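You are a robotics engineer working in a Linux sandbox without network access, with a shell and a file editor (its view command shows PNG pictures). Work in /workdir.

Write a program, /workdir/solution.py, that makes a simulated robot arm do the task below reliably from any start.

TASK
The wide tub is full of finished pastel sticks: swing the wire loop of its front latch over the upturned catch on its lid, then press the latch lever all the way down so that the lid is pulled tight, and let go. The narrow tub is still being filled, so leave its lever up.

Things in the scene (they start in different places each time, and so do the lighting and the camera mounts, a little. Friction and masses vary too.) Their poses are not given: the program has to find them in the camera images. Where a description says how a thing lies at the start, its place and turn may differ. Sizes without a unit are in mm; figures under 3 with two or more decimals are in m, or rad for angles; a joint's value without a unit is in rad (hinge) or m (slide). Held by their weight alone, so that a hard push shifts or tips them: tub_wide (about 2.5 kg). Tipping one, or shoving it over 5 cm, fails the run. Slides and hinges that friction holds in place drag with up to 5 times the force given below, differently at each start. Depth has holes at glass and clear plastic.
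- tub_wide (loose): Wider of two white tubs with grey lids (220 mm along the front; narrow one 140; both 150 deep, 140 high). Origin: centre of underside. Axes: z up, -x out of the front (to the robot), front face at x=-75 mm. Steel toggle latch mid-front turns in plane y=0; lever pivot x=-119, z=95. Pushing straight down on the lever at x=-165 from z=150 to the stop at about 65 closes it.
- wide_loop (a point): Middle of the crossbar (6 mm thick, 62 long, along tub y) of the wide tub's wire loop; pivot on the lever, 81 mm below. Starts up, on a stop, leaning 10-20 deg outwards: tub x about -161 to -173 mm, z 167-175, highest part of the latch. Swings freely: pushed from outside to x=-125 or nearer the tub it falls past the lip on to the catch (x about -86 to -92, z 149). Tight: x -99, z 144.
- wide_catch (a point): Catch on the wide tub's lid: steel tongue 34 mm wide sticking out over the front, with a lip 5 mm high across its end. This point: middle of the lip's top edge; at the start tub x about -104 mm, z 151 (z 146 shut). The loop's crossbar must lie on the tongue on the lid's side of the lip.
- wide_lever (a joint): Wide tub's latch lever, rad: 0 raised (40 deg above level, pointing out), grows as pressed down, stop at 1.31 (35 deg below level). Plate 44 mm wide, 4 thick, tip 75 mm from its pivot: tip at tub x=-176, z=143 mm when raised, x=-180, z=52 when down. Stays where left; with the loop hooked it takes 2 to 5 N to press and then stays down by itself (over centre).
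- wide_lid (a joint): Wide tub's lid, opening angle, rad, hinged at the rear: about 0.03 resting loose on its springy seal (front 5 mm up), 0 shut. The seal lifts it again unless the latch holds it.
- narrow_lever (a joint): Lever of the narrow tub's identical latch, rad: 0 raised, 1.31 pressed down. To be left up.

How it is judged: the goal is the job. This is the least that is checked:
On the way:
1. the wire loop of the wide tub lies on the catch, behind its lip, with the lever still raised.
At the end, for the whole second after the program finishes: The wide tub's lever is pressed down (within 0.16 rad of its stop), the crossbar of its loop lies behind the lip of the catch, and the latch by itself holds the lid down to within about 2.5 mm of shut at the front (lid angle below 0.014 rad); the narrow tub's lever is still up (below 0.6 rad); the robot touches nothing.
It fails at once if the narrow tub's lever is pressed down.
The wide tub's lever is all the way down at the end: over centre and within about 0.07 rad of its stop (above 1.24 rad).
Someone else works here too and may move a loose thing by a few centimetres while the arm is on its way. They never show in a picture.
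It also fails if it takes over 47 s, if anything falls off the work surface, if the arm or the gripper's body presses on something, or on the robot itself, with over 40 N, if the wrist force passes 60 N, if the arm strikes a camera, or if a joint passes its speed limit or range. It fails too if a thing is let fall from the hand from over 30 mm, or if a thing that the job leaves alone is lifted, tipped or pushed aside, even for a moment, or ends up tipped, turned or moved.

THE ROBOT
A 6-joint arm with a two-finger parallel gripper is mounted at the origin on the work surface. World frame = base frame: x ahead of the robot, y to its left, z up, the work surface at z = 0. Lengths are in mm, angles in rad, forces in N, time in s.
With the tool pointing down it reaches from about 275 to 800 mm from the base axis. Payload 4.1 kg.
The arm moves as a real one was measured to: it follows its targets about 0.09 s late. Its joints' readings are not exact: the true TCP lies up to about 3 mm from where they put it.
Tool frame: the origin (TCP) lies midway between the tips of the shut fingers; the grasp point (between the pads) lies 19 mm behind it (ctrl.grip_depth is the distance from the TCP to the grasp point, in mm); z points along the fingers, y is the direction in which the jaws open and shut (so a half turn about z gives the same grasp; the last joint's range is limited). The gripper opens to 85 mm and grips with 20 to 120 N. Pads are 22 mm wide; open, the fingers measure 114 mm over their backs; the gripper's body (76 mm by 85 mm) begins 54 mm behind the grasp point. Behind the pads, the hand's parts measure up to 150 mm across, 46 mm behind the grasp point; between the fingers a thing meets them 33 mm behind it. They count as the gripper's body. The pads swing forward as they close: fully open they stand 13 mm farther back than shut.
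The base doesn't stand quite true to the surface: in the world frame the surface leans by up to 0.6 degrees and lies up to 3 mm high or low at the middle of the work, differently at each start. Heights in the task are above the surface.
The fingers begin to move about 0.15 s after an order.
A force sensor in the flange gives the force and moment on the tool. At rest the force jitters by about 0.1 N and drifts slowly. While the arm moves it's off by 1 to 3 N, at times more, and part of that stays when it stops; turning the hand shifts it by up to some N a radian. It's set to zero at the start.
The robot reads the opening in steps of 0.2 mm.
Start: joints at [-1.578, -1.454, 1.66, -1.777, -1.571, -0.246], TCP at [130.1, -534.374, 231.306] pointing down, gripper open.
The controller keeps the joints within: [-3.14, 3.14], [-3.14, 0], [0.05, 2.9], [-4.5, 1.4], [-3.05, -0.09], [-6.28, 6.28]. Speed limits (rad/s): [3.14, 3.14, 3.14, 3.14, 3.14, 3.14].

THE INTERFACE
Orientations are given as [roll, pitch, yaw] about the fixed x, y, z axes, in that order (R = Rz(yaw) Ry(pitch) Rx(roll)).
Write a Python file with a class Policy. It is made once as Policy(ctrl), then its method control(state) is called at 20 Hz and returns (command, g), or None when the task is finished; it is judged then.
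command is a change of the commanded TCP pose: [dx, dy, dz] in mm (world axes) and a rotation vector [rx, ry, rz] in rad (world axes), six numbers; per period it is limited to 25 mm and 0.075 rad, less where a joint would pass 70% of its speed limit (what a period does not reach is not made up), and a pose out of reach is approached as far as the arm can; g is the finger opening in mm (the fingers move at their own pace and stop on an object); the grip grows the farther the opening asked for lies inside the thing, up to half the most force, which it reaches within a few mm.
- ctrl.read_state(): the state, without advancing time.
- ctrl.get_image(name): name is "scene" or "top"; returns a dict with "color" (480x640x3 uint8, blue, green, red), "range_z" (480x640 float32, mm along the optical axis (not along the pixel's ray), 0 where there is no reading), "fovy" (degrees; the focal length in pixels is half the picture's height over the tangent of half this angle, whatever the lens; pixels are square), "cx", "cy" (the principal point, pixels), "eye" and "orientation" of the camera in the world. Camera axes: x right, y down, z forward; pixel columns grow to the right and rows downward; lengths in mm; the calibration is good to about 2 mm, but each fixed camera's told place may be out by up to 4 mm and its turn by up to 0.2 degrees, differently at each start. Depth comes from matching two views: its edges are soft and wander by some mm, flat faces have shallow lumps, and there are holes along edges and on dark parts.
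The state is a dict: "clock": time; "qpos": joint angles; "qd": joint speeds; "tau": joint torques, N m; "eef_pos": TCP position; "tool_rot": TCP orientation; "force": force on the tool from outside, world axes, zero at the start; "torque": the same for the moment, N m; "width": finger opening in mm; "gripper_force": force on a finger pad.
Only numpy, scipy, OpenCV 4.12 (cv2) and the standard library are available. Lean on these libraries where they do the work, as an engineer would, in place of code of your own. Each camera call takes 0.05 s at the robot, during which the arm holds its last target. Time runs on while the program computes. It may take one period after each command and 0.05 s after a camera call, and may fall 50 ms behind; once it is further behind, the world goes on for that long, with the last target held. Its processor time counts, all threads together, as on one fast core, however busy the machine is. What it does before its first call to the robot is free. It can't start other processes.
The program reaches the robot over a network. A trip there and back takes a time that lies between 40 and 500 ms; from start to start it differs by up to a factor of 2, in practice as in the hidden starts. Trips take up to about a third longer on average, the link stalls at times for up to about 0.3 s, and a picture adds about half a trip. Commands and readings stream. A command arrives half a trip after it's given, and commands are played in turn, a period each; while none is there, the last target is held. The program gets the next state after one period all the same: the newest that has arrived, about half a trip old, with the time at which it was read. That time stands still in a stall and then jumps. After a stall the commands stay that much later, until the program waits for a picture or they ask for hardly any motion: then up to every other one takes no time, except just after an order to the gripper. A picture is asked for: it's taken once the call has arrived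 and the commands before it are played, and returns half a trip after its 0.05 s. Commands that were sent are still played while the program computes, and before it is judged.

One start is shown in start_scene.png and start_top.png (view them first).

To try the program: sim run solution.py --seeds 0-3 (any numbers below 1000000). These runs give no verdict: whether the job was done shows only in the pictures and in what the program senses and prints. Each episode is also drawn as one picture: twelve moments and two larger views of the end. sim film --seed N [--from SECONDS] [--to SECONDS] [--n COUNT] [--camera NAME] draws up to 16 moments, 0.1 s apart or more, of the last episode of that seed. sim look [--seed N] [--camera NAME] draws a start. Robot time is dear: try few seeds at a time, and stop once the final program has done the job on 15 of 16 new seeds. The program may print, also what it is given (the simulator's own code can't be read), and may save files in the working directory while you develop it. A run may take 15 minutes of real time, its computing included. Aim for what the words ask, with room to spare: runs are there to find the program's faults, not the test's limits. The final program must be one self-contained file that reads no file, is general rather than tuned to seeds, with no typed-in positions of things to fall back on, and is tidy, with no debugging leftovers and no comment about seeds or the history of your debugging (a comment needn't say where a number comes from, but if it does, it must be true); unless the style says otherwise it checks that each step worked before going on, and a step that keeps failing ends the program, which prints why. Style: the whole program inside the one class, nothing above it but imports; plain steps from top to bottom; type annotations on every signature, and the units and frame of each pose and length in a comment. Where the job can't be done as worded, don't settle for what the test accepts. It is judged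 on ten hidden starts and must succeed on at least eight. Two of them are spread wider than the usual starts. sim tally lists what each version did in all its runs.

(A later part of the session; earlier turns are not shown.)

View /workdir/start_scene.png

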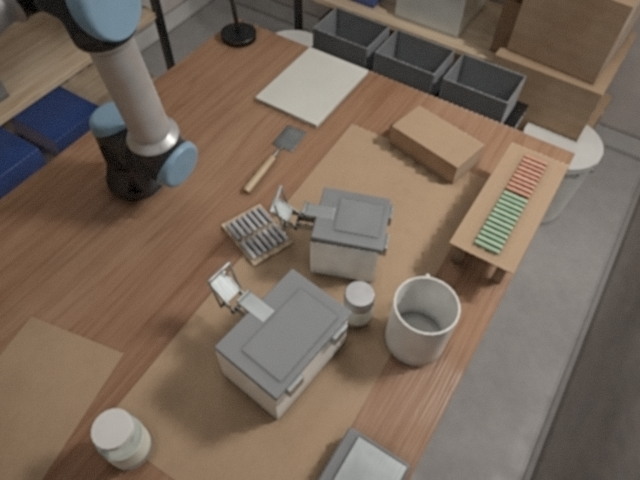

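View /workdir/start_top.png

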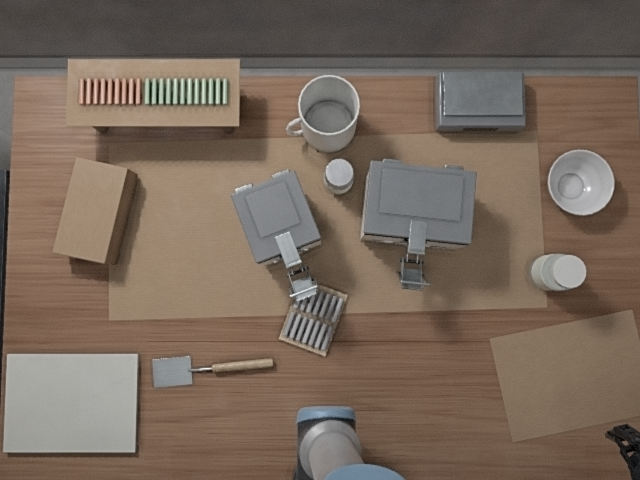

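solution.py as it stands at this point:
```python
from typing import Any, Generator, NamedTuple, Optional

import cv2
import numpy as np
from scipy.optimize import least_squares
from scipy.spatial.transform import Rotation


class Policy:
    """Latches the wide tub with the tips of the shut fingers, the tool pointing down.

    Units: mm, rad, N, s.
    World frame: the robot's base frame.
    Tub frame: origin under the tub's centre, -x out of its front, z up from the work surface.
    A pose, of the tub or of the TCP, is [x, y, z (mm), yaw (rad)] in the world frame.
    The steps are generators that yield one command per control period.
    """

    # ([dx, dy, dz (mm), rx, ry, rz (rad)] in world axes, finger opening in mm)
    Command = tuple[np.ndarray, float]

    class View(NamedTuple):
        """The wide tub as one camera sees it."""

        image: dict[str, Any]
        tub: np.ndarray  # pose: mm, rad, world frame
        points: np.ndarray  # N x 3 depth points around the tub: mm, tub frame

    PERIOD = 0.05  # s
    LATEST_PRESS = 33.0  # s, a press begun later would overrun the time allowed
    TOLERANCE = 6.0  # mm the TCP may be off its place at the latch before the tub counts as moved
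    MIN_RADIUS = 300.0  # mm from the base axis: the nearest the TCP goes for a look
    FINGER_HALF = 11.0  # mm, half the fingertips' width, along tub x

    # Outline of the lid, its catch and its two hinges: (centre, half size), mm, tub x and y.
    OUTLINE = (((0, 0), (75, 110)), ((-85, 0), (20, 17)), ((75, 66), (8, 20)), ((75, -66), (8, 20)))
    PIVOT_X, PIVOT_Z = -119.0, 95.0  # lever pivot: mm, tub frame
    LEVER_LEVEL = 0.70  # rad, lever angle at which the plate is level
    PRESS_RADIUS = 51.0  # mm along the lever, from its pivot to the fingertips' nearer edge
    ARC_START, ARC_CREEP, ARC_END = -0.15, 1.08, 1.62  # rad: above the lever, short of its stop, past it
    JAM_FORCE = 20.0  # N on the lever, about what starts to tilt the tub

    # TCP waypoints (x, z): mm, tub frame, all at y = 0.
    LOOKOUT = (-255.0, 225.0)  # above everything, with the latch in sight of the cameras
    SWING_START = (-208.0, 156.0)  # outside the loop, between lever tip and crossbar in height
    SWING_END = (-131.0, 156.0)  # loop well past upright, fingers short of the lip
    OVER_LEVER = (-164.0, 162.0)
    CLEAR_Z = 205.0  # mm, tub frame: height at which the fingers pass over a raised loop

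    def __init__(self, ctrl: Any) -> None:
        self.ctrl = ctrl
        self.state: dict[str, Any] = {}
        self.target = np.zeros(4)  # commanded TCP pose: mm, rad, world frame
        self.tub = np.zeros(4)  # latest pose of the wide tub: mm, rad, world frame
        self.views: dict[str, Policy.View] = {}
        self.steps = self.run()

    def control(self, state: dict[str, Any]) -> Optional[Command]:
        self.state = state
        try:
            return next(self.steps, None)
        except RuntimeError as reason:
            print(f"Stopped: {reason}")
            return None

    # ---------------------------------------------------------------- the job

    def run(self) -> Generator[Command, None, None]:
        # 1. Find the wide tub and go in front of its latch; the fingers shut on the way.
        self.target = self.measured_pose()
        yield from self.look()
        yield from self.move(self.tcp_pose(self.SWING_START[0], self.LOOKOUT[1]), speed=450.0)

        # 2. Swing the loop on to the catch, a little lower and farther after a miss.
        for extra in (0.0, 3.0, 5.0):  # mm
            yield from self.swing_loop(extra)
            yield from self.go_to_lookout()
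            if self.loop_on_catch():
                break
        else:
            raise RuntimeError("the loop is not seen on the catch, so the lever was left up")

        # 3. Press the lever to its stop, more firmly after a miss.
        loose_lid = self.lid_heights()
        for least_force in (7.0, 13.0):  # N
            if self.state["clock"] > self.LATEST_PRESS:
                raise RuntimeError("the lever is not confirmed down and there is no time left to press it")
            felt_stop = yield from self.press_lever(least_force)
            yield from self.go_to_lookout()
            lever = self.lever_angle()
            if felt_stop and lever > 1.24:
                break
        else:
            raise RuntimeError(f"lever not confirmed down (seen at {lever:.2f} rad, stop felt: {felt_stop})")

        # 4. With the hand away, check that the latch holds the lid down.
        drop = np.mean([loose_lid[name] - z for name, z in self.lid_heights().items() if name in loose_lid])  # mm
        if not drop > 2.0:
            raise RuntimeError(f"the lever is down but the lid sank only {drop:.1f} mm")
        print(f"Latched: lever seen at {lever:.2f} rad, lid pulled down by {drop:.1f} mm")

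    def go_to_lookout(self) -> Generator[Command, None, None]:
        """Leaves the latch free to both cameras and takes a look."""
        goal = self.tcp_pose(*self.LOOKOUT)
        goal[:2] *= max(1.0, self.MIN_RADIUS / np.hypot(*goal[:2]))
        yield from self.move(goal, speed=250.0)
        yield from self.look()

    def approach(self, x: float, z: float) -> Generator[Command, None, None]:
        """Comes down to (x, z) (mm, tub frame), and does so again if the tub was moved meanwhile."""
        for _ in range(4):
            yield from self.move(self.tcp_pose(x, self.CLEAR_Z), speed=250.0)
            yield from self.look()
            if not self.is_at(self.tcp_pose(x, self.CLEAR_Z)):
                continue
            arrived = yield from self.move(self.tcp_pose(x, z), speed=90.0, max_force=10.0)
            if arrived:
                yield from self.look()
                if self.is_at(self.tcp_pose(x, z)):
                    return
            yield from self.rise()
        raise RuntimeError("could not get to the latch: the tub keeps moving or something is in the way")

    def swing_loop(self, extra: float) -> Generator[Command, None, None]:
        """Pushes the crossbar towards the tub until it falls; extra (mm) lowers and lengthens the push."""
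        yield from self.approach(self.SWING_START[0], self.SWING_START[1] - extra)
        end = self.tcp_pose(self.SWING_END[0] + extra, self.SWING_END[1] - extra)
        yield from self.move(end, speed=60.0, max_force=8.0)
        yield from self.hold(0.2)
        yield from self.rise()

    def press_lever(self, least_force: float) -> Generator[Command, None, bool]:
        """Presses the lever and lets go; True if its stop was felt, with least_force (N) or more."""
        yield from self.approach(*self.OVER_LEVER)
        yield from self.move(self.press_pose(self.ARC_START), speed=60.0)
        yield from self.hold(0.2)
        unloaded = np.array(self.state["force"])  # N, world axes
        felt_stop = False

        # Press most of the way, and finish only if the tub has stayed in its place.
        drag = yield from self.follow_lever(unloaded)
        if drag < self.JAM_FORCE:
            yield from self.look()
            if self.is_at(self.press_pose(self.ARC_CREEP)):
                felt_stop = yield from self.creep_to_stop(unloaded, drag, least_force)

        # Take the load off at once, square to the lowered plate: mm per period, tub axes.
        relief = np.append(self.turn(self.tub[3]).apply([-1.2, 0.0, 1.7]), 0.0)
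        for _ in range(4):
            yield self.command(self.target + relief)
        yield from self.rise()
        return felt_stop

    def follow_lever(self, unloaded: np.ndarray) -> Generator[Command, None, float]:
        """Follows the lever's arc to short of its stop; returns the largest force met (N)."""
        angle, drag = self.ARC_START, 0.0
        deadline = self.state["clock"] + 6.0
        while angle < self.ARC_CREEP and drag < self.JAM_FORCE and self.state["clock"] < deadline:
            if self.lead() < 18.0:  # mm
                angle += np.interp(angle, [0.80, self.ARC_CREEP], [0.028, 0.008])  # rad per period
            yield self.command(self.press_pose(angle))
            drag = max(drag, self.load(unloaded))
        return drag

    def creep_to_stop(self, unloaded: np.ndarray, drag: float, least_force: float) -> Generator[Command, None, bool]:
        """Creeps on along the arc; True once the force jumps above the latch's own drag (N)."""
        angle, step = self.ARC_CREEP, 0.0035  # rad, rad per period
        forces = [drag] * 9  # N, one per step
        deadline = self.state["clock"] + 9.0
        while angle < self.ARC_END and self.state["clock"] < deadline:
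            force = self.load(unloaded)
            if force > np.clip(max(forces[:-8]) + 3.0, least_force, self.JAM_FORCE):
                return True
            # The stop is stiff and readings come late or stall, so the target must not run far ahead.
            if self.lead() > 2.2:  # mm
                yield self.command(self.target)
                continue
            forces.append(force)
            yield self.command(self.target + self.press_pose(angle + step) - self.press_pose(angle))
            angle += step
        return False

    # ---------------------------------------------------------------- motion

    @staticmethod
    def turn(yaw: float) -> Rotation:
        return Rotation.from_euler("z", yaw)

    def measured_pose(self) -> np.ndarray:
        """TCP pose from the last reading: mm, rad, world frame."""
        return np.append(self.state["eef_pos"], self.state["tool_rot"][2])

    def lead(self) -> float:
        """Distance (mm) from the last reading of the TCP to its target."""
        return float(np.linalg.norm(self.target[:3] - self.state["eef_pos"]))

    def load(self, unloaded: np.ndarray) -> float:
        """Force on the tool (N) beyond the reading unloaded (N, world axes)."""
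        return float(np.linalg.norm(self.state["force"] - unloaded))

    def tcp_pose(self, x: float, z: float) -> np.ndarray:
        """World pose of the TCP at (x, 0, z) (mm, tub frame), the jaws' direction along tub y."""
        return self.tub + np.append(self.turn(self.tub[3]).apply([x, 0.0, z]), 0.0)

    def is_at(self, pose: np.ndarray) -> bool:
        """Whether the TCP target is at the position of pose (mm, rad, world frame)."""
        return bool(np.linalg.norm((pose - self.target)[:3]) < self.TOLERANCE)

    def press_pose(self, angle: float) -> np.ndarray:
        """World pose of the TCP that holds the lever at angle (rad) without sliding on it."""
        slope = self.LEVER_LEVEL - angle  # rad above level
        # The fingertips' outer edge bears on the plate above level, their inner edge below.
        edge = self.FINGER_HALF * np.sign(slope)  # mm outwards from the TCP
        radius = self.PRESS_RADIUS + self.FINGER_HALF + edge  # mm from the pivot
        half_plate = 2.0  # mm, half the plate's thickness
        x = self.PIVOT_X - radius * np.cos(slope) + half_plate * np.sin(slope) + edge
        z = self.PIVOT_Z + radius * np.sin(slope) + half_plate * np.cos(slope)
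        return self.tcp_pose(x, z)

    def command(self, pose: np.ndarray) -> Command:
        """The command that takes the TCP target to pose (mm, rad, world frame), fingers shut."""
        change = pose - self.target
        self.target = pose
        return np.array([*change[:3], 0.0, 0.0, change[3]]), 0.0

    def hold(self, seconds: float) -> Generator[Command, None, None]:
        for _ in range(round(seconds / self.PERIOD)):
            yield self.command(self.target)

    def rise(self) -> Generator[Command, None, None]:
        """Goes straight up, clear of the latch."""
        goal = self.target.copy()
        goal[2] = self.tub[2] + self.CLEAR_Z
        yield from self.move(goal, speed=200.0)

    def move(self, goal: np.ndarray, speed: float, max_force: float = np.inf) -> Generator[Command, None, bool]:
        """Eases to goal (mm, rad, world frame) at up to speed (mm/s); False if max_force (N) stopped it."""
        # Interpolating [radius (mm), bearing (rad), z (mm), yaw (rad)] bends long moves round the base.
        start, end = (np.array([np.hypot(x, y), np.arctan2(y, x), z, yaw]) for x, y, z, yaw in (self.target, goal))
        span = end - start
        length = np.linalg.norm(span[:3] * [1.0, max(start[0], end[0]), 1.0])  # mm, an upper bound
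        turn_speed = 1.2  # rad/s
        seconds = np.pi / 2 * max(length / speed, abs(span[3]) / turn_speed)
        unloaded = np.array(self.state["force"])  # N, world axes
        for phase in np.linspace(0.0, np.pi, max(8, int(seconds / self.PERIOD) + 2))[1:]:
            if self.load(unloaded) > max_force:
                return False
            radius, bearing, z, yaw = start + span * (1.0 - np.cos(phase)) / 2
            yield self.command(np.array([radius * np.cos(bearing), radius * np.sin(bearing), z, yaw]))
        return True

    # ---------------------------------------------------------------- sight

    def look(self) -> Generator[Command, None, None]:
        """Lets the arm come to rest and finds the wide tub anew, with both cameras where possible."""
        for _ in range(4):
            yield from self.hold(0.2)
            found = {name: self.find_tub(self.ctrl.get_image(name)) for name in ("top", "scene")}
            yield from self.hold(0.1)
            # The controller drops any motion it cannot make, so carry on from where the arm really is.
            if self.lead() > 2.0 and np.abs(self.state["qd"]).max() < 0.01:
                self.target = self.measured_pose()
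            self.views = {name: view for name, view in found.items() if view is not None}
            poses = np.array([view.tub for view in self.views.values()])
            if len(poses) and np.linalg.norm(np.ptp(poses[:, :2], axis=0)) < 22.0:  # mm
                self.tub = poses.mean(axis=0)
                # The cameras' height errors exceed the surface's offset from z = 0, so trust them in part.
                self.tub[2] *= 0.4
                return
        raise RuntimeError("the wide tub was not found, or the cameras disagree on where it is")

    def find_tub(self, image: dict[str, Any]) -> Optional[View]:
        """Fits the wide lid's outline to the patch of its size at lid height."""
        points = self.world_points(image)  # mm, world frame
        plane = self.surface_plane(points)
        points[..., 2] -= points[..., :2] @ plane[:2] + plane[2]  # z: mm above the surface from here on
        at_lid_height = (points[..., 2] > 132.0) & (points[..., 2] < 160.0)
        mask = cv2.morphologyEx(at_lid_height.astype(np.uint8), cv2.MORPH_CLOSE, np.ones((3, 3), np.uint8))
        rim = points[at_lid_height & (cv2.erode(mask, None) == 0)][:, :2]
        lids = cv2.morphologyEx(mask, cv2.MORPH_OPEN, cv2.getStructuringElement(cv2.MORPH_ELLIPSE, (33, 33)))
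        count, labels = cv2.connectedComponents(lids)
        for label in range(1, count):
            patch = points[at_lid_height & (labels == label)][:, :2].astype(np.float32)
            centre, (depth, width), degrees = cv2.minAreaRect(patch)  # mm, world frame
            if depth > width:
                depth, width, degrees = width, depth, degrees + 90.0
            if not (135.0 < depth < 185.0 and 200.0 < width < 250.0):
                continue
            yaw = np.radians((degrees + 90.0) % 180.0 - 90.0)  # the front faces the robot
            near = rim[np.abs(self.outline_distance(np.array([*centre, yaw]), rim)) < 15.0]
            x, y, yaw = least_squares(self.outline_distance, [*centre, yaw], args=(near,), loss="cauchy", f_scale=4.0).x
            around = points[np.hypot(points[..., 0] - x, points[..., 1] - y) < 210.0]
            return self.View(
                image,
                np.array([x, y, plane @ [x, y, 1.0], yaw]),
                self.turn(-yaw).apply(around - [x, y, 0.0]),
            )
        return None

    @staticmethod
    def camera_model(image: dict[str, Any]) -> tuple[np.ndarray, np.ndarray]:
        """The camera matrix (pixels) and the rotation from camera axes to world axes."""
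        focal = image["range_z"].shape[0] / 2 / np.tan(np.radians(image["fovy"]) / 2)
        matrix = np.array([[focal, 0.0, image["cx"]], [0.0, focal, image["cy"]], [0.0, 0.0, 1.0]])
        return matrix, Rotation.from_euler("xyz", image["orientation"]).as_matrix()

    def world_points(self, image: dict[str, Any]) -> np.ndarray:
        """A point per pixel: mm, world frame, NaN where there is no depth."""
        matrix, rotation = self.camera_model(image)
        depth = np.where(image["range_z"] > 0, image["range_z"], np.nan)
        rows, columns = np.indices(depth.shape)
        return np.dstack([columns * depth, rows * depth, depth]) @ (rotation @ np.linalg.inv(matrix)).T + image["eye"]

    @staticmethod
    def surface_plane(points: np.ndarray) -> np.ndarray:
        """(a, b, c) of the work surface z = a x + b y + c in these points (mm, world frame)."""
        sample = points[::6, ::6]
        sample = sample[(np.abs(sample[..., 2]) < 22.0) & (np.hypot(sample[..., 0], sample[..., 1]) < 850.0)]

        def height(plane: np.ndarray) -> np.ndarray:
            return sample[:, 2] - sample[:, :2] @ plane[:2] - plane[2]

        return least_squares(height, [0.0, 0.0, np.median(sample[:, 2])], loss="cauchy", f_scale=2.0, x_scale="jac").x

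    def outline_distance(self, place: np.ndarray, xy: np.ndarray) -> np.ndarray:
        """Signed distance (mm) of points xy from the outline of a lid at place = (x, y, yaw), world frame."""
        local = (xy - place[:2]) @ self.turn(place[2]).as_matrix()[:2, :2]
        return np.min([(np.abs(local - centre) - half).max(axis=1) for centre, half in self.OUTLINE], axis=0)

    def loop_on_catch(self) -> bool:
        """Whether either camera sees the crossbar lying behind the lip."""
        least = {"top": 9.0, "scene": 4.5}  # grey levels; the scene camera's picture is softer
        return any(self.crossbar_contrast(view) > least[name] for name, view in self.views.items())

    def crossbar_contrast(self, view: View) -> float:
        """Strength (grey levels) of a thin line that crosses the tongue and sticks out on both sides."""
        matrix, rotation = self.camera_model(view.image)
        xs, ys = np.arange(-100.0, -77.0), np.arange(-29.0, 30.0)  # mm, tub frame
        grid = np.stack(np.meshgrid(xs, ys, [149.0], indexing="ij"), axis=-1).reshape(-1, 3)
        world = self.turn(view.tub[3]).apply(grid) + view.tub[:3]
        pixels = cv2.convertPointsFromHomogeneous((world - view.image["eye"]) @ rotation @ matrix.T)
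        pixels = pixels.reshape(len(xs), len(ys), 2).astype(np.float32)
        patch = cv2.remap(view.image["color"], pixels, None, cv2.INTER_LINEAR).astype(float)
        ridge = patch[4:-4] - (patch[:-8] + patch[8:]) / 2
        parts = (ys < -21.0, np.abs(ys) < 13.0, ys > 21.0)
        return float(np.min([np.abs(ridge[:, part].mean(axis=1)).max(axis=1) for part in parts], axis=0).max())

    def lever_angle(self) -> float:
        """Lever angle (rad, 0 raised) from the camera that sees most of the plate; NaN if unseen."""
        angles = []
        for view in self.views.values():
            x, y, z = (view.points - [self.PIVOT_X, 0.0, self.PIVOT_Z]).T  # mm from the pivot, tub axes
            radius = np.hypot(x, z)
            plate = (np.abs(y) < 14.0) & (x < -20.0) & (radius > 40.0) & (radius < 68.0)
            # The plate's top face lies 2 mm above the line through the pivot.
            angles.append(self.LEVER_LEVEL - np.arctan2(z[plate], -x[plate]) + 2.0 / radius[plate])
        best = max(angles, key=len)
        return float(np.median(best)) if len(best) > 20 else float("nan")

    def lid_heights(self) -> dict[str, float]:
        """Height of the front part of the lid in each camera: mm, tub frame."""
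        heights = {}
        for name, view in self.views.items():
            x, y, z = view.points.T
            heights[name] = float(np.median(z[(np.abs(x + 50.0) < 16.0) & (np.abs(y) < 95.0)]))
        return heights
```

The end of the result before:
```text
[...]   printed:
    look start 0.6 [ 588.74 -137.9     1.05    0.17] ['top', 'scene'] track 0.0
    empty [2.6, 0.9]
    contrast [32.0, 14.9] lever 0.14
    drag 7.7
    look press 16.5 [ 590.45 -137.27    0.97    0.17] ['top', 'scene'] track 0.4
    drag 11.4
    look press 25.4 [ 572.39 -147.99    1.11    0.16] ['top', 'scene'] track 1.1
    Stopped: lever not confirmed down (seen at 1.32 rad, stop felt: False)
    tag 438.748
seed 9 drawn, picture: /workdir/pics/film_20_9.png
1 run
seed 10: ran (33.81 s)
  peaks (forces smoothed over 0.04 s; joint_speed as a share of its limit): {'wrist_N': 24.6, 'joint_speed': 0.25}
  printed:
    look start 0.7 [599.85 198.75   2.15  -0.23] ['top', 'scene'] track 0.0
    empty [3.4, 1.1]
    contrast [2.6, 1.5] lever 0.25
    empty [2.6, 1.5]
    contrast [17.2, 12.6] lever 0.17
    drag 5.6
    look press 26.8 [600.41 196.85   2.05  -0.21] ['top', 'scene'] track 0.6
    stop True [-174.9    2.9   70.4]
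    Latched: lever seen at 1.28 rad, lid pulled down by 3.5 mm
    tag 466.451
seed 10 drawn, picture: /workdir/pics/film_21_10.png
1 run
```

```bash
cd /workdir; python - <<'E'
s=open('solution.py').read()
def rep(a,b):
    global s
    assert s.count(a)==1,a
    s=s.replace(a,b)
rep("(7.0, 13.0)","(7.0, 13.0, 13.0)")
rep("Whether either camera sees","Whether the cameras, taken together, see")
rep('{"top": 9.0, "scene": 4.5}','{"top": 8.0, "scene": 4.0}')
rep("any(self.crossbar_contrast(view) > least[name] for name, view in self.views.items())","bool(np.mean([self.crossbar_contrast(view) / least[name] for name, view in self.views.items()]) > 1.0)")
rep("JAM_FORCE = 20.0  # N on the lever, about what starts to tilt the tub","JAM_FORCE = 20.0  # N on the lever at which pressing ends in any case, so as not to tip the tub")
open('solution.py','w').write(s)
import pickle,glob,numpy as np
from solution import Policy
np.set_printoptions(suppress=True,precision=1,linewidth=150)
for f in glob.glob('data/r_*'):
    L=pickle.load(open(f,'rb'))[1]
    T=np.array([[v[1] for v in l[2].values()] for l in L]); p=T[...,:2]-178*np.stack([np.cos(T[...,3]),np.sin(T[...,3])],-1)
    print(f,'cam gap',np.linalg.norm(T[:,0,:2]-T[:,1,:2],axis=1).max().round(1),'steps',np.linalg.norm(np.diff(p.mean(1),axis=0),axis=1))
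E
sim run solution.py --seeds 100-105
```

```text
data/r_466.451.pkl cam gap 8.1 steps [0.4 2.9 1.4 2.  1.9 0.9 1.  1.6 2.8 0.2]
data/r_468.103.pkl cam gap 7.3 steps [1.7 1.5 1.  1.  0.3 1.3 1.4]
data/r_432.182.pkl cam gap 3.1 steps [ 1.5 21.7  1.5  1.3  0.9  0.5  2.2]
data/r_438.748.pkl cam gap 6.6 steps [ 0.2  1.   0.1  0.3  0.6  1.9  1.5  0.9  1.  20.   0.2]
data/r_457.433.pkl cam gap 8.5 steps [ 0.6  1.1  2.   0.6  0.7 13.7  2.4  1.8  1.2  2.   1.7]
data/r_429.434.pkl cam gap 7.1 steps [ 2.2  3.   0.6  0.5  0.8  0.6 18.8]
data/r_413.378.pkl cam gap 3.9 steps [1.1 2.5 0.7 0.9 0.9 0.3 1. ]
data/r_432.670.pkl cam gap 11.3 steps [0.2 1.2 1.  1.2 0.8]
data/r_431.174.pkl cam gap 5.8 steps [1.7 2.2 3.  0.7 1.6 0.9 1.5]
data/r_430.257.pkl cam gap 5.4 steps [1.  1.1 0.9 1.5 0.5 0.2 0.6]
seed 100: ran (24.68 s)
  peaks (forces smoothed over 0.04 s; joint_speed as a share of its limit): {'wrist_N': 19.3, 'joint_speed': 0.25}
  printed:
    Latched: lever seen at 1.27 rad, lid pulled down by 3.2 mm
seed 101: ran (23.68 s)
  peaks (forces smoothed over 0.04 s; joint_speed as a share of its limit): {'wrist_N': 12.47, 'joint_speed': 0.22}
  printed:
    Latched: lever seen at 1.28 rad, lid pulled down by 3.1 mm
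seed 102: ran (23.92 s)
  peaks (forces smoothed over 0.04 s; joint_speed as a share of its limit): {'wrist_N': 16.12, 'joint_speed': 0.19}; upsets: ['tub_wide was moved 26 mm at 6.0 s']
  printed:
    Latched: lever seen at 1.30 rad, lid pulled down by 3.4 mm
seed 103: ran (27.93 s)
  peaks (forces smoothed over 0.04 s; joint_speed as a share of its limit): {'wrist_N': 14.9, 'joint_speed': 0.24}; upsets: ['tub_wide was moved 18 mm at 6.0 s']
  printed:
    Latched: lever seen at 1.31 rad, lid pulled down by 3.9 mm
seed 104: ran (25.72 s)
  peaks (forces smoothed over 0.04 s; joint_speed as a share of its limit): {'wrist_N': 20.52, 'joint_speed': 0.26}
  printed:
    Latched: lever seen at 1.32 rad, lid pulled down by 3.7 mm
seed 105: ran (25.07 s)
  peaks (forces smoothed over 0.04 s; joint_speed as a share of its limit): {'wrist_N': 21.31, 'joint_speed': 0.25}; upsets: ['tub_wide was moved 29 mm at 8.6 s']
  printed:
    Latched: lever seen at 1.27 rad, lid pulled down by 4.2 mm
seed 100 drawn, picture: /workdir/pics/film_27_100.png
seed 101 drawn, picture: /workdir/pics/film_27_101.png
seed 102 drawn, picture: /workdir/pics/film_27_102.png
seed 103 drawn, picture: /workdir/pics/film_27_103.png
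seed 104 drawn, picture: /workdir/pics/film_27_104.png
seed 105 drawn, picture: /workdir/pics/film_27_105.png
6 run
```

```bash
cd /workdir; sim run solution.py --seeds 106-110 | grep -v drawn; cat solution.py
```

View /workdir/pics/film_27_105.png

```text
seed 106: ran (25.2 s)
  peaks (forces smoothed over 0.04 s; joint_speed as a share of its limit): {'wrist_N': 24.9, 'joint_speed': 0.24}
  printed:
    Latched: lever seen at 1.33 rad, lid pulled down by 3.9 mm
seed 107: ran (23.93 s)
  peaks (forces smoothed over 0.04 s; joint_speed as a share of its limit): {'wrist_N': 17.74, 'joint_speed': 0.25}
  printed:
    Latched: lever seen at 1.32 rad, lid pulled down by 4.1 mm
seed 108: ran (28.88 s)
  peaks (forces smoothed over 0.04 s; joint_speed as a share of its limit): {'wrist_N': 20.54, 'joint_speed': 0.26}; upsets: ['tub_wide was moved 27 mm at 6.6 s']
  printed:
    Latched: lever seen at 1.31 rad, lid pulled down by 3.5 mm
seed 109: ran (23.21 s)
  peaks (forces smoothed over 0.04 s; joint_speed as a share of its limit): {'wrist_N': 16.13, 'joint_speed': 0.19}
  printed:
    Latched: lever seen at 1.31 rad, lid pulled down by 3.1 mm
seed 110: ran (23.59 s)
  peaks (forces smoothed over 0.04 s; joint_speed as a share of its limit): {'wrist_N': 17.47, 'joint_speed': 0.23}
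  printed:
    Latched: lever seen at 1.32 rad, lid pulled down by 3.6 mm
5 run
from typing import Any, Generator, NamedTuple, Optional

import cv2
import numpy as np
from scipy.optimize import least_squares
from scipy.spatial.transform import Rotation


class Policy:
    """Latches the wide tub with the tips of the shut fingers, the tool pointing down.

    Units: mm, rad, N, s.
    World frame: the robot's base frame.
    Tub frame: origin under the tub's centre, -x out of its front, z up from the work surface.
    A pose, of the tub or of the TCP, is [x, y, z (mm), yaw (rad)] in the world frame.
    The steps are generators that yield one command per control period.
    """

    # ([dx, dy, dz (mm), rx, ry, rz (rad)] in world axes, finger opening in mm)
    Command = tuple[np.ndarray, float]

    class View(NamedTuple):
        """The wide tub as one camera sees it."""

        image: dict[str, Any]
        tub: np.ndarray  # pose: mm, rad, world frame
        points: np.ndarray  # N x 3 depth points around the tub: mm, tub frame

    PERIOD = 0.05  # s
    LATEST_PRESS = 33.0  # s, a press begun later would overrun the time allowed
    TOLERANCE = 6.0  # mm the TCP may be off its place at the latch before the tub counts as moved
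    MIN_RADIUS = 300.0  # mm from the base axis: the nearest the TCP goes for a look
    FINGER_HALF = 11.0  # mm, half the fingertips' width, along tub x

    # Outline of the lid, its catch and its two hinges: (centre, half size), mm, tub x and y.
    OUTLINE = (((0, 0), (75, 110)), ((-85, 0), (20, 17)), ((75, 66), (8, 20)), ((75, -66), (8, 20)))
    PIVOT_X, PIVOT_Z = -119.0, 95.0  # lever pivot: mm, tub frame
    LEVER_LEVEL = 0.70  # rad, lever angle at which the plate is level
    PRESS_RADIUS = 51.0  # mm along the lever, from its pivot to the fingertips' nearer edge
    ARC_START, ARC_CREEP, ARC_END = -0.15, 1.08, 1.62  # rad: above the lever, short of its stop, past it
    JAM_FORCE = 20.0  # N on the lever at which pressing ends in any case, so as not to tip the tub

    # TCP waypoints (x, z): mm, tub frame, all at y = 0.
    LOOKOUT = (-255.0, 225.0)  # above everything, with the latch in sight of the cameras
    SWING_START = (-208.0, 156.0)  # outside the loop, between lever tip and crossbar in height
    SWING_END = (-131.0, 156.0)  # loop well past upright, fingers short of the lip
    OVER_LEVER = (-164.0, 162.0)
    CLEAR_Z = 205.0  # mm, tub frame: height at which the fingers pass over a raised loop

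    def __init__(self, ctrl: Any) -> None:
        self.ctrl = ctrl
        self.state: dict[str, Any] = {}
        self.target = np.zeros(4)  # commanded TCP pose: mm, rad, world frame
        self.tub = np.zeros(4)  # latest pose of the wide tub: mm, rad, world frame
        self.views: dict[str, Policy.View] = {}
        self.steps = self.run()

    def control(self, state: dict[str, Any]) -> Optional[Command]:
        self.state = state
        try:
            return next(self.steps, None)
        except RuntimeError as reason:
            print(f"Stopped: {reason}")
            return None

    # ---------------------------------------------------------------- the job

    def run(self) -> Generator[Command, None, None]:
        # 1. Find the wide tub and go in front of its latch; the fingers shut on the way.
        self.target = self.measured_pose()
        yield from self.look()
        yield from self.move(self.tcp_pose(self.SWING_START[0], self.LOOKOUT[1]), speed=450.0)

        # 2. Swing the loop on to the catch, a little lower and farther after a miss.
        for extra in (0.0, 3.0, 5.0):  # mm
            yield from self.swing_loop(extra)
            yield from self.go_to_lookout()
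            if self.loop_on_catch():
                break
        else:
            raise RuntimeError("the loop is not seen on the catch, so the lever was left up")

        # 3. Press the lever to its stop, more firmly after a miss.
        loose_lid = self.lid_heights()
        for least_force in (7.0, 13.0, 13.0):  # N
            if self.state["clock"] > self.LATEST_PRESS:
                raise RuntimeError("the lever is not confirmed down and there is no time left to press it")
            felt_stop = yield from self.press_lever(least_force)
            yield from self.go_to_lookout()
            lever = self.lever_angle()
            if felt_stop and lever > 1.24:
                break
        else:
            raise RuntimeError(f"lever not confirmed down (seen at {lever:.2f} rad, stop felt: {felt_stop})")

        # 4. With the hand away, check that the latch holds the lid down.
        drop = np.mean([loose_lid[name] - z for name, z in self.lid_heights().items() if name in loose_lid])  # mm
        if not drop > 2.0:
            raise RuntimeError(f"the lever is down but the lid sank only {drop:.1f} mm")
        print(f"Latched: lever seen at {lever:.2f} rad, lid pulled down by {drop:.1f} mm")

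    def go_to_lookout(self) -> Generator[Command, None, None]:
        """Leaves the latch free to both cameras and takes a look."""
        goal = self.tcp_pose(*self.LOOKOUT)
        goal[:2] *= max(1.0, self.MIN_RADIUS / np.hypot(*goal[:2]))
        yield from self.move(goal, speed=250.0)
        yield from self.look()

    def approach(self, x: float, z: float) -> Generator[Command, None, None]:
        """Comes down to (x, z) (mm, tub frame), and does so again if the tub was moved meanwhile."""
        for _ in range(4):
            yield from self.move(self.tcp_pose(x, self.CLEAR_Z), speed=250.0)
            yield from self.look()
            if not self.is_at(self.tcp_pose(x, self.CLEAR_Z)):
                continue
            arrived = yield from self.move(self.tcp_pose(x, z), speed=90.0, max_force=10.0)
            if arrived:
                yield from self.look()
                if self.is_at(self.tcp_pose(x, z)):
                    return
            yield from self.rise()
        raise RuntimeError("could not get to the latch: the tub keeps moving or something is in the way")

    def swing_loop(self, extra: float) -> Generator[Command, None, None]:
        """Pushes the crossbar towards the tub until it falls; extra (mm) lowers and lengthens the push."""
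        yield from self.approach(self.SWING_START[0], self.SWING_START[1] - extra)
        end = self.tcp_pose(self.SWING_END[0] + extra, self.SWING_END[1] - extra)
        yield from self.move(end, speed=60.0, max_force=8.0)
        yield from self.hold(0.2)
        yield from self.rise()

    def press_lever(self, least_force: float) -> Generator[Command, None, bool]:
        """Presses the lever and lets go; True if its stop was felt, with least_force (N) or more."""
        yield from self.approach(*self.OVER_LEVER)
        yield from self.move(self.press_pose(self.ARC_START), speed=60.0)
        yield from self.hold(0.2)
        unloaded = np.array(self.state["force"])  # N, world axes
        felt_stop = False

        # Press most of the way, and finish only if the tub has stayed in its place.
        drag = yield from self.follow_lever(unloaded)
        if drag < self.JAM_FORCE:
            yield from self.look()
            if self.is_at(self.press_pose(self.ARC_CREEP)):
                felt_stop = yield from self.creep_to_stop(unloaded, drag, least_force)

        # Take the load off at once, square to the lowered plate: mm per period, tub axes.
        relief = np.append(self.turn(self.tub[3]).apply([-1.2, 0.0, 1.7]), 0.0)
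        for _ in range(4):
            yield self.command(self.target + relief)
        yield from self.rise()
        return felt_stop

    def follow_lever(self, unloaded: np.ndarray) -> Generator[Command, None, float]:
        """Follows the lever's arc to short of its stop; returns the largest force met (N)."""
        angle, drag = self.ARC_START, 0.0
        deadline = self.state["clock"] + 6.0
        while angle < self.ARC_CREEP and drag < self.JAM_FORCE and self.state["clock"] < deadline:
            if self.lead() < 18.0:  # mm
                angle += np.interp(angle, [0.80, self.ARC_CREEP], [0.028, 0.008])  # rad per period
            yield self.command(self.press_pose(angle))
            drag = max(drag, self.load(unloaded))
        return drag

    def creep_to_stop(self, unloaded: np.ndarray, drag: float, least_force: float) -> Generator[Command, None, bool]:
        """Creeps on along the arc; True once the force jumps above the latch's own drag (N)."""
        angle, step = self.ARC_CREEP, 0.0035  # rad, rad per period
        forces = [drag] * 9  # N, one per step
        deadline = self.state["clock"] + 9.0
        while angle < self.ARC_END and self.state["clock"] < deadline:
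            force = self.load(unloaded)
            if force > np.clip(max(forces[:-8]) + 3.0, least_force, self.JAM_FORCE):
                return True
            # The stop is stiff and readings come late or stall, so the target must not run far ahead.
            if self.lead() > 2.2:  # mm
                yield self.command(self.target)
                continue
            forces.append(force)
            yield self.command(self.target + self.press_pose(angle + step) - self.press_pose(angle))
            angle += step
        return False

    # ---------------------------------------------------------------- motion

    @staticmethod
    def turn(yaw: float) -> Rotation:
        return Rotation.from_euler("z", yaw)

    def measured_pose(self) -> np.ndarray:
        """TCP pose from the last reading: mm, rad, world frame."""
        return np.append(self.state["eef_pos"], self.state["tool_rot"][2])

    def lead(self) -> float:
        """Distance (mm) from the last reading of the TCP to its target."""
        return float(np.linalg.norm(self.target[:3] - self.state["eef_pos"]))

    def load(self, unloaded: np.ndarray) -> float:
        """Force on the tool (N) beyond the reading unloaded (N, world axes)."""
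        return float(np.linalg.norm(self.state["force"] - unloaded))

    def tcp_pose(self, x: float, z: float) -> np.ndarray:
        """World pose of the TCP at (x, 0, z) (mm, tub frame), the jaws' direction along tub y."""
        return self.tub + np.append(self.turn(self.tub[3]).apply([x, 0.0, z]), 0.0)

    def is_at(self, pose: np.ndarray) -> bool:
        """Whether the TCP target is at the position of pose (mm, rad, world frame)."""
        return bool(np.linalg.norm((pose - self.target)[:3]) < self.TOLERANCE)

    def press_pose(self, angle: float) -> np.ndarray:
        """World pose of the TCP that holds the lever at angle (rad) without sliding on it."""
        slope = self.LEVER_LEVEL - angle  # rad above level
        # The fingertips' outer edge bears on the plate above level, their inner edge below.
        edge = self.FINGER_HALF * np.sign(slope)  # mm outwards from the TCP
        radius = self.PRESS_RADIUS + self.FINGER_HALF + edge  # mm from the pivot
        half_plate = 2.0  # mm, half the plate's thickness
        x = self.PIVOT_X - radius * np.cos(slope) + half_plate * np.sin(slope) + edge
        z = self.PIVOT_Z + radius * np.sin(slope) + half_plate * np.cos(slope)
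        return self.tcp_pose(x, z)

    def command(self, pose: np.ndarray) -> Command:
        """The command that takes the TCP target to pose (mm, rad, world frame), fingers shut."""
        change = pose - self.target
        self.target = pose
        return np.array([*change[:3], 0.0, 0.0, change[3]]), 0.0

    def hold(self, seconds: float) -> Generator[Command, None, None]:
        for _ in range(round(seconds / self.PERIOD)):
            yield self.command(self.target)

    def rise(self) -> Generator[Command, None, None]:
        """Goes straight up, clear of the latch."""
        goal = self.target.copy()
        goal[2] = self.tub[2] + self.CLEAR_Z
        yield from self.move(goal, speed=200.0)

    def move(self, goal: np.ndarray, speed: float, max_force: float = np.inf) -> Generator[Command, None, bool]:
        """Eases to goal (mm, rad, world frame) at up to speed (mm/s); False if max_force (N) stopped it."""
        # Interpolating [radius (mm), bearing (rad), z (mm), yaw (rad)] bends long moves round the base.
        start, end = (np.array([np.hypot(x, y), np.arctan2(y, x), z, yaw]) for x, y, z, yaw in (self.target, goal))
        span = end - start
        length = np.linalg.norm(span[:3] * [1.0, max(start[0], end[0]), 1.0])  # mm, an upper bound
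        turn_speed = 1.2  # rad/s
        seconds = np.pi / 2 * max(length / speed, abs(span[3]) / turn_speed)
        unloaded = np.array(self.state["force"])  # N, world axes
        for phase in np.linspace(0.0, np.pi, max(8, int(seconds / self.PERIOD) + 2))[1:]:
            if self.load(unloaded) > max_force:
                return False
            radius, bearing, z, yaw = start + span * (1.0 - np.cos(phase)) / 2
            yield self.command(np.array([radius * np.cos(bearing), radius * np.sin(bearing), z, yaw]))
        return True

    # ---------------------------------------------------------------- sight

    def look(self) -> Generator[Command, None, None]:
        """Lets the arm come to rest and finds the wide tub anew, with both cameras where possible."""
        for _ in range(4):
            yield from self.hold(0.2)
            found = {name: self.find_tub(self.ctrl.get_image(name)) for name in ("top", "scene")}
            yield from self.hold(0.1)
            # The controller drops any motion it cannot make, so carry on from where the arm really is.
            if self.lead() > 2.0 and np.abs(self.state["qd"]).max() < 0.01:
                self.target = self.measured_pose()
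            self.views = {name: view for name, view in found.items() if view is not None}
            poses = np.array([view.tub for view in self.views.values()])
            if len(poses) and np.linalg.norm(np.ptp(poses[:, :2], axis=0)) < 22.0:  # mm
                self.tub = poses.mean(axis=0)
                # The cameras' height errors exceed the surface's offset from z = 0, so trust them in part.
                self.tub[2] *= 0.4
                return
        raise RuntimeError("the wide tub was not found, or the cameras disagree on where it is")

    def find_tub(self, image: dict[str, Any]) -> Optional[View]:
        """Fits the wide lid's outline to the patch of its size at lid height."""
        points = self.world_points(image)  # mm, world frame
        plane = self.surface_plane(points)
        points[..., 2] -= points[..., :2] @ plane[:2] + plane[2]  # z: mm above the surface from here on
        at_lid_height = (points[..., 2] > 132.0) & (points[..., 2] < 160.0)
        mask = cv2.morphologyEx(at_lid_height.astype(np.uint8), cv2.MORPH_CLOSE, np.ones((3, 3), np.uint8))
        rim = points[at_lid_height & (cv2.erode(mask, None) == 0)][:, :2]
        lids = cv2.morphologyEx(mask, cv2.MORPH_OPEN, cv2.getStructuringElement(cv2.MORPH_ELLIPSE, (33, 33)))
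        count, labels = cv2.connectedComponents(lids)
        for label in range(1, count):
            patch = points[at_lid_height & (labels == label)][:, :2].astype(np.float32)
            centre, (depth, width), degrees = cv2.minAreaRect(patch)  # mm, world frame
            if depth > width:
                depth, width, degrees = width, depth, degrees + 90.0
            if not (135.0 < depth < 185.0 and 200.0 < width < 250.0):
                continue
            yaw = np.radians((degrees + 90.0) % 180.0 - 90.0)  # the front faces the robot
            near = rim[np.abs(self.outline_distance(np.array([*centre, yaw]), rim)) < 15.0]
            x, y, yaw = least_squares(self.outline_distance, [*centre, yaw], args=(near,), loss="cauchy", f_scale=4.0).x
            around = points[np.hypot(points[..., 0] - x, points[..., 1] - y) < 210.0]
            return self.View(
                image,
                np.array([x, y, plane @ [x, y, 1.0], yaw]),
                self.turn(-yaw).apply(around - [x, y, 0.0]),
            )
        return None

    @staticmethod
    def camera_model(image: dict[str, Any]) -> tuple[np.ndarray, np.ndarray]:
        """The camera matrix (pixels) and the rotation from camera axes to world axes."""
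        focal = image["range_z"].shape[0] / 2 / np.tan(np.radians(image["fovy"]) / 2)
        matrix = np.array([[focal, 0.0, image["cx"]], [0.0, focal, image["cy"]], [0.0, 0.0, 1.0]])
        return matrix, Rotation.from_euler("xyz", image["orientation"]).as_matrix()

    def world_points(self, image: dict[str, Any]) -> np.ndarray:
        """A point per pixel: mm, world frame, NaN where there is no depth."""
        matrix, rotation = self.camera_model(image)
        depth = np.where(image["range_z"] > 0, image["range_z"], np.nan)
        rows, columns = np.indices(depth.shape)
        return np.dstack([columns * depth, rows * depth, depth]) @ (rotation @ np.linalg.inv(matrix)).T + image["eye"]

    @staticmethod
    def surface_plane(points: np.ndarray) -> np.ndarray:
        """(a, b, c) of the work surface z = a x + b y + c in these points (mm, world frame)."""
        sample = points[::6, ::6]
        sample = sample[(np.abs(sample[..., 2]) < 22.0) & (np.hypot(sample[..., 0], sample[..., 1]) < 850.0)]

        def height(plane: np.ndarray) -> np.ndarray:
            return sample[:, 2] - sample[:, :2] @ plane[:2] - plane[2]

        return least_squares(height, [0.0, 0.0, np.median(sample[:, 2])], loss="cauchy", f_scale=2.0, x_scale="jac").x

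    def outline_distance(self, place: np.ndarray, xy: np.ndarray) -> np.ndarray:
        """Signed distance (mm) of points xy from the outline of a lid at place = (x, y, yaw), world frame."""
        local = (xy - place[:2]) @ self.turn(place[2]).as_matrix()[:2, :2]
        return np.min([(np.abs(local - centre) - half).max(axis=1) for centre, half in self.OUTLINE], axis=0)

    def loop_on_catch(self) -> bool:
        """Whether the cameras, taken together, see the crossbar lying behind the lip."""
        least = {"top": 8.0, "scene": 4.0}  # grey levels; the scene camera's picture is softer
        return bool(np.mean([self.crossbar_contrast(view) / least[name] for name, view in self.views.items()]) > 1.0)

    def crossbar_contrast(self, view: View) -> float:
        """Strength (grey levels) of a thin line that crosses the tongue and sticks out on both sides."""
        matrix, rotation = self.camera_model(view.image)
        xs, ys = np.arange(-100.0, -77.0), np.arange(-29.0, 30.0)  # mm, tub frame
        grid = np.stack(np.meshgrid(xs, ys, [149.0], indexing="ij"), axis=-1).reshape(-1, 3)
        world = self.turn(view.tub[3]).apply(grid) + view.tub[:3]
        pixels = cv2.convertPointsFromHomogeneous((world - view.image["eye"]) @ rotation @ matrix.T)
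        pixels = pixels.reshape(len(xs), len(ys), 2).astype(np.float32)
        patch = cv2.remap(view.image["color"], pixels, None, cv2.INTER_LINEAR).astype(float)
        ridge = patch[4:-4] - (patch[:-8] + patch[8:]) / 2
        parts = (ys < -21.0, np.abs(ys) < 13.0, ys > 21.0)
        return float(np.min([np.abs(ridge[:, part].mean(axis=1)).max(axis=1) for part in parts], axis=0).max())

    def lever_angle(self) -> float:
        """Lever angle (rad, 0 raised) from the camera that sees most of the plate; NaN if unseen."""
        angles = []
        for view in self.views.values():
            x, y, z = (view.points - [self.PIVOT_X, 0.0, self.PIVOT_Z]).T  # mm from the pivot, tub axes
            radius = np.hypot(x, z)
            plate = (np.abs(y) < 14.0) & (x < -20.0) & (radius > 40.0) & (radius < 68.0)
            # The plate's top face lies 2 mm above the line through the pivot.
            angles.append(self.LEVER_LEVEL - np.arctan2(z[plate], -x[plate]) + 2.0 / radius[plate])
        best = max(angles, key=len)
        return float(np.median(best)) if len(best) > 20 else float("nan")

    def lid_heights(self) -> dict[str, float]:
        """Height of the front part of the lid in each camera: mm, tub frame."""
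        heights = {}
        for name, view in self.views.items():
            x, y, z = view.points.T
            heights[name] = float(np.median(z[(np.abs(x + 50.0) < 16.0) & (np.abs(y) < 95.0)]))
        return heights
```

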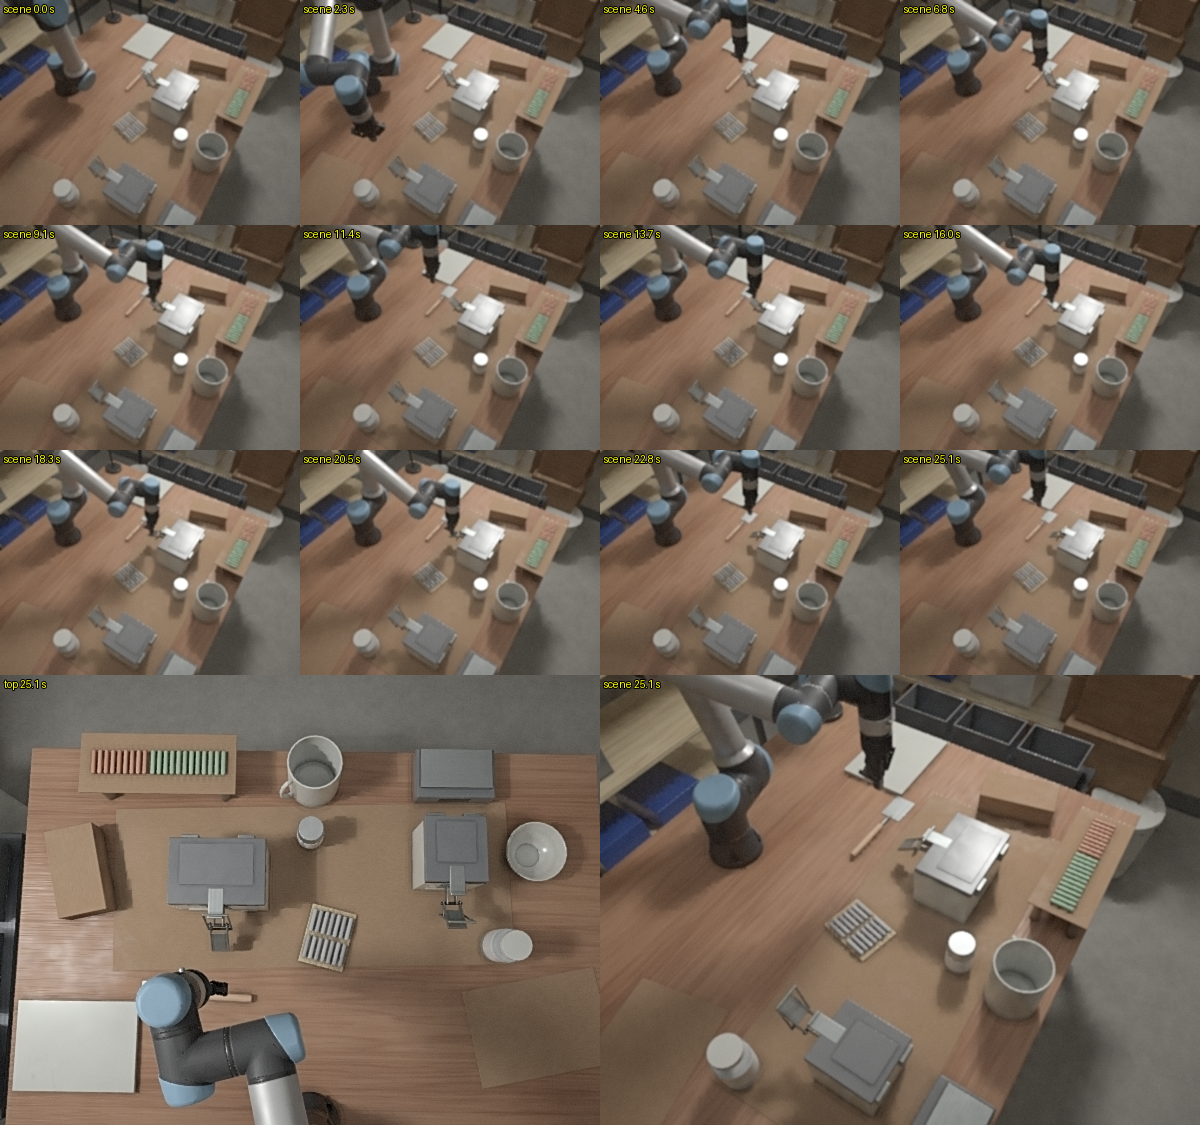

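```bash
cd /workdir; sim run solution.py --seeds 111-115 | grep -v drawn; sim tally; python - <<'E'
import cv2,glob,numpy as np
t=[]
for i in range(100,116):
    a=cv2.imread(glob.glob(f'pics/film_*_{i}.png')[0])[780:1010,90:540].copy(); cv2.putText(a,str(i),(4,222),0,.6,(0,255,255),2); t.append(a)
cv2.imwrite('a.png',np.vstack([np.hstack(t[i:i+4]) for i in range(0,16,4)]))
E
```

View /workdir/a.png

```text
seed 111: ran (25.56 s)
  peaks (forces smoothed over 0.04 s; joint_speed as a share of its limit): {'wrist_N': 23.08, 'joint_speed': 0.25}
  printed:
    Latched: lever seen at 1.27 rad, lid pulled down by 4.0 mm
seed 112: ran (25.87 s)
  peaks (forces smoothed over 0.04 s; joint_speed as a share of its limit): {'wrist_N': 16.42, 'joint_speed': 0.25}
  printed:
    Latched: lever seen at 1.31 rad, lid pulled down by 2.5 mm
seed 113: ran (22.39 s)
  peaks (forces smoothed over 0.04 s; joint_speed as a share of its limit): {'wrist_N': 18.29, 'joint_speed': 0.19}
  printed:
    Latched: lever seen at 1.30 rad, lid pulled down by 3.3 mm
seed 114: ran (24.53 s)
  peaks (forces smoothed over 0.04 s; joint_speed as a share of its limit): {'wrist_N': 21.15, 'joint_speed': 0.21}
  printed:
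    Latched: lever seen at 1.31 rad, lid pulled down by 3.2 mm
seed 115: ran (23.57 s)
  peaks (forces smoothed over 0.04 s; joint_speed as a share of its limit): {'wrist_N': 16.06, 'joint_speed': 0.2}
  printed:
    Latched: lever seen at 1.27 rad, lid pulled down by 3.2 mm
5 run
version 1, probe.py: 6 runs, on seeds 0-5; peak wrist force 0 N, highest fall 0 mm, largest shift of a thing to be left alone 0 mm
version 2, exp.py: 2 runs, on seeds 0-1; peak wrist force 32 N, highest fall 0 mm, largest shift of a thing to be left alone 0 mm
version 3, dev.py: 5 runs, on seeds 1-5; peak wrist force 19 N, highest fall 0 mm, largest shift of a thing to be left alone 0 mm
version 4, dev.py: 5 runs, on seeds 2,4-7; peak wrist force 23 N, highest fall 0 mm, largest shift of a thing to be left alone 0 mm
version 5, devi.py: 1 runs, on seeds 8; peak wrist force 21 N, highest fall 0 mm, largest shift of a thing to be left alone 0 mm
version 6, devi.py: 1 runs, on seeds 9; peak wrist force 18 N, highest fall 0 mm, largest shift of a thing to be left alone 0 mm
version 7, devi.py: 1 runs, on seeds 10; peak wrist force 25 N, highest fall 0 mm, largest shift of a thing to be left alone 0 mm
version 8, solution.py as it stands: 16 runs, on seeds 100-115; peak wrist force 25 N, highest fall 0 mm, largest shift of a thing to be left alone 0 mm
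```

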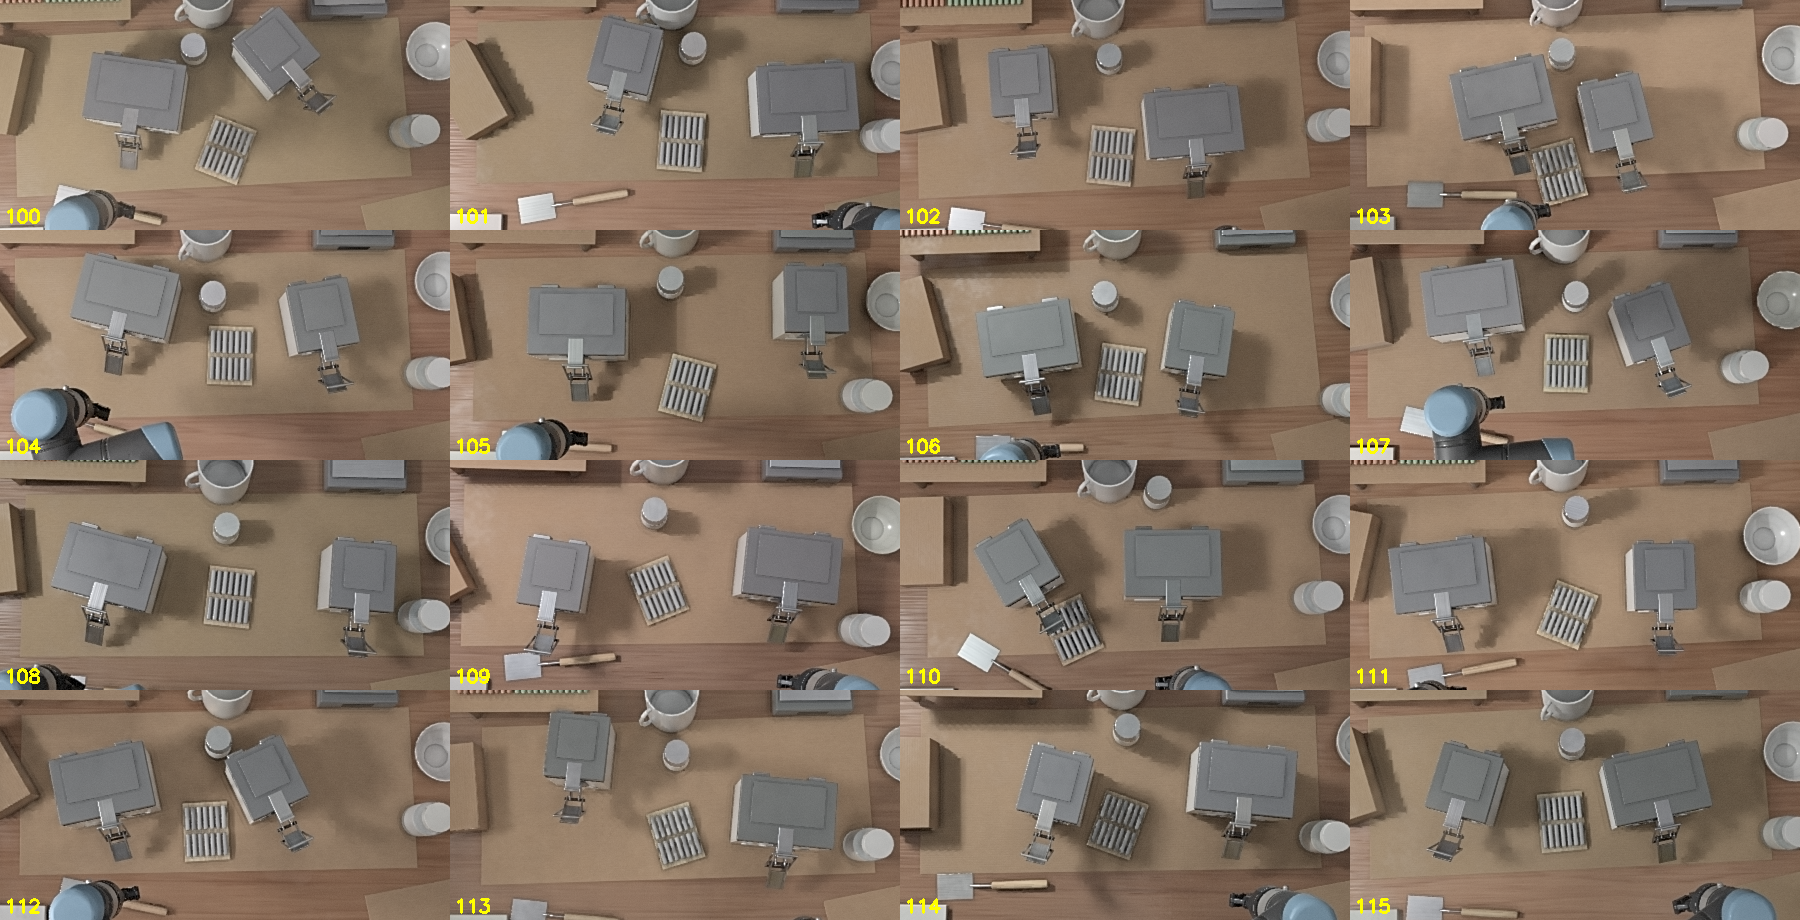

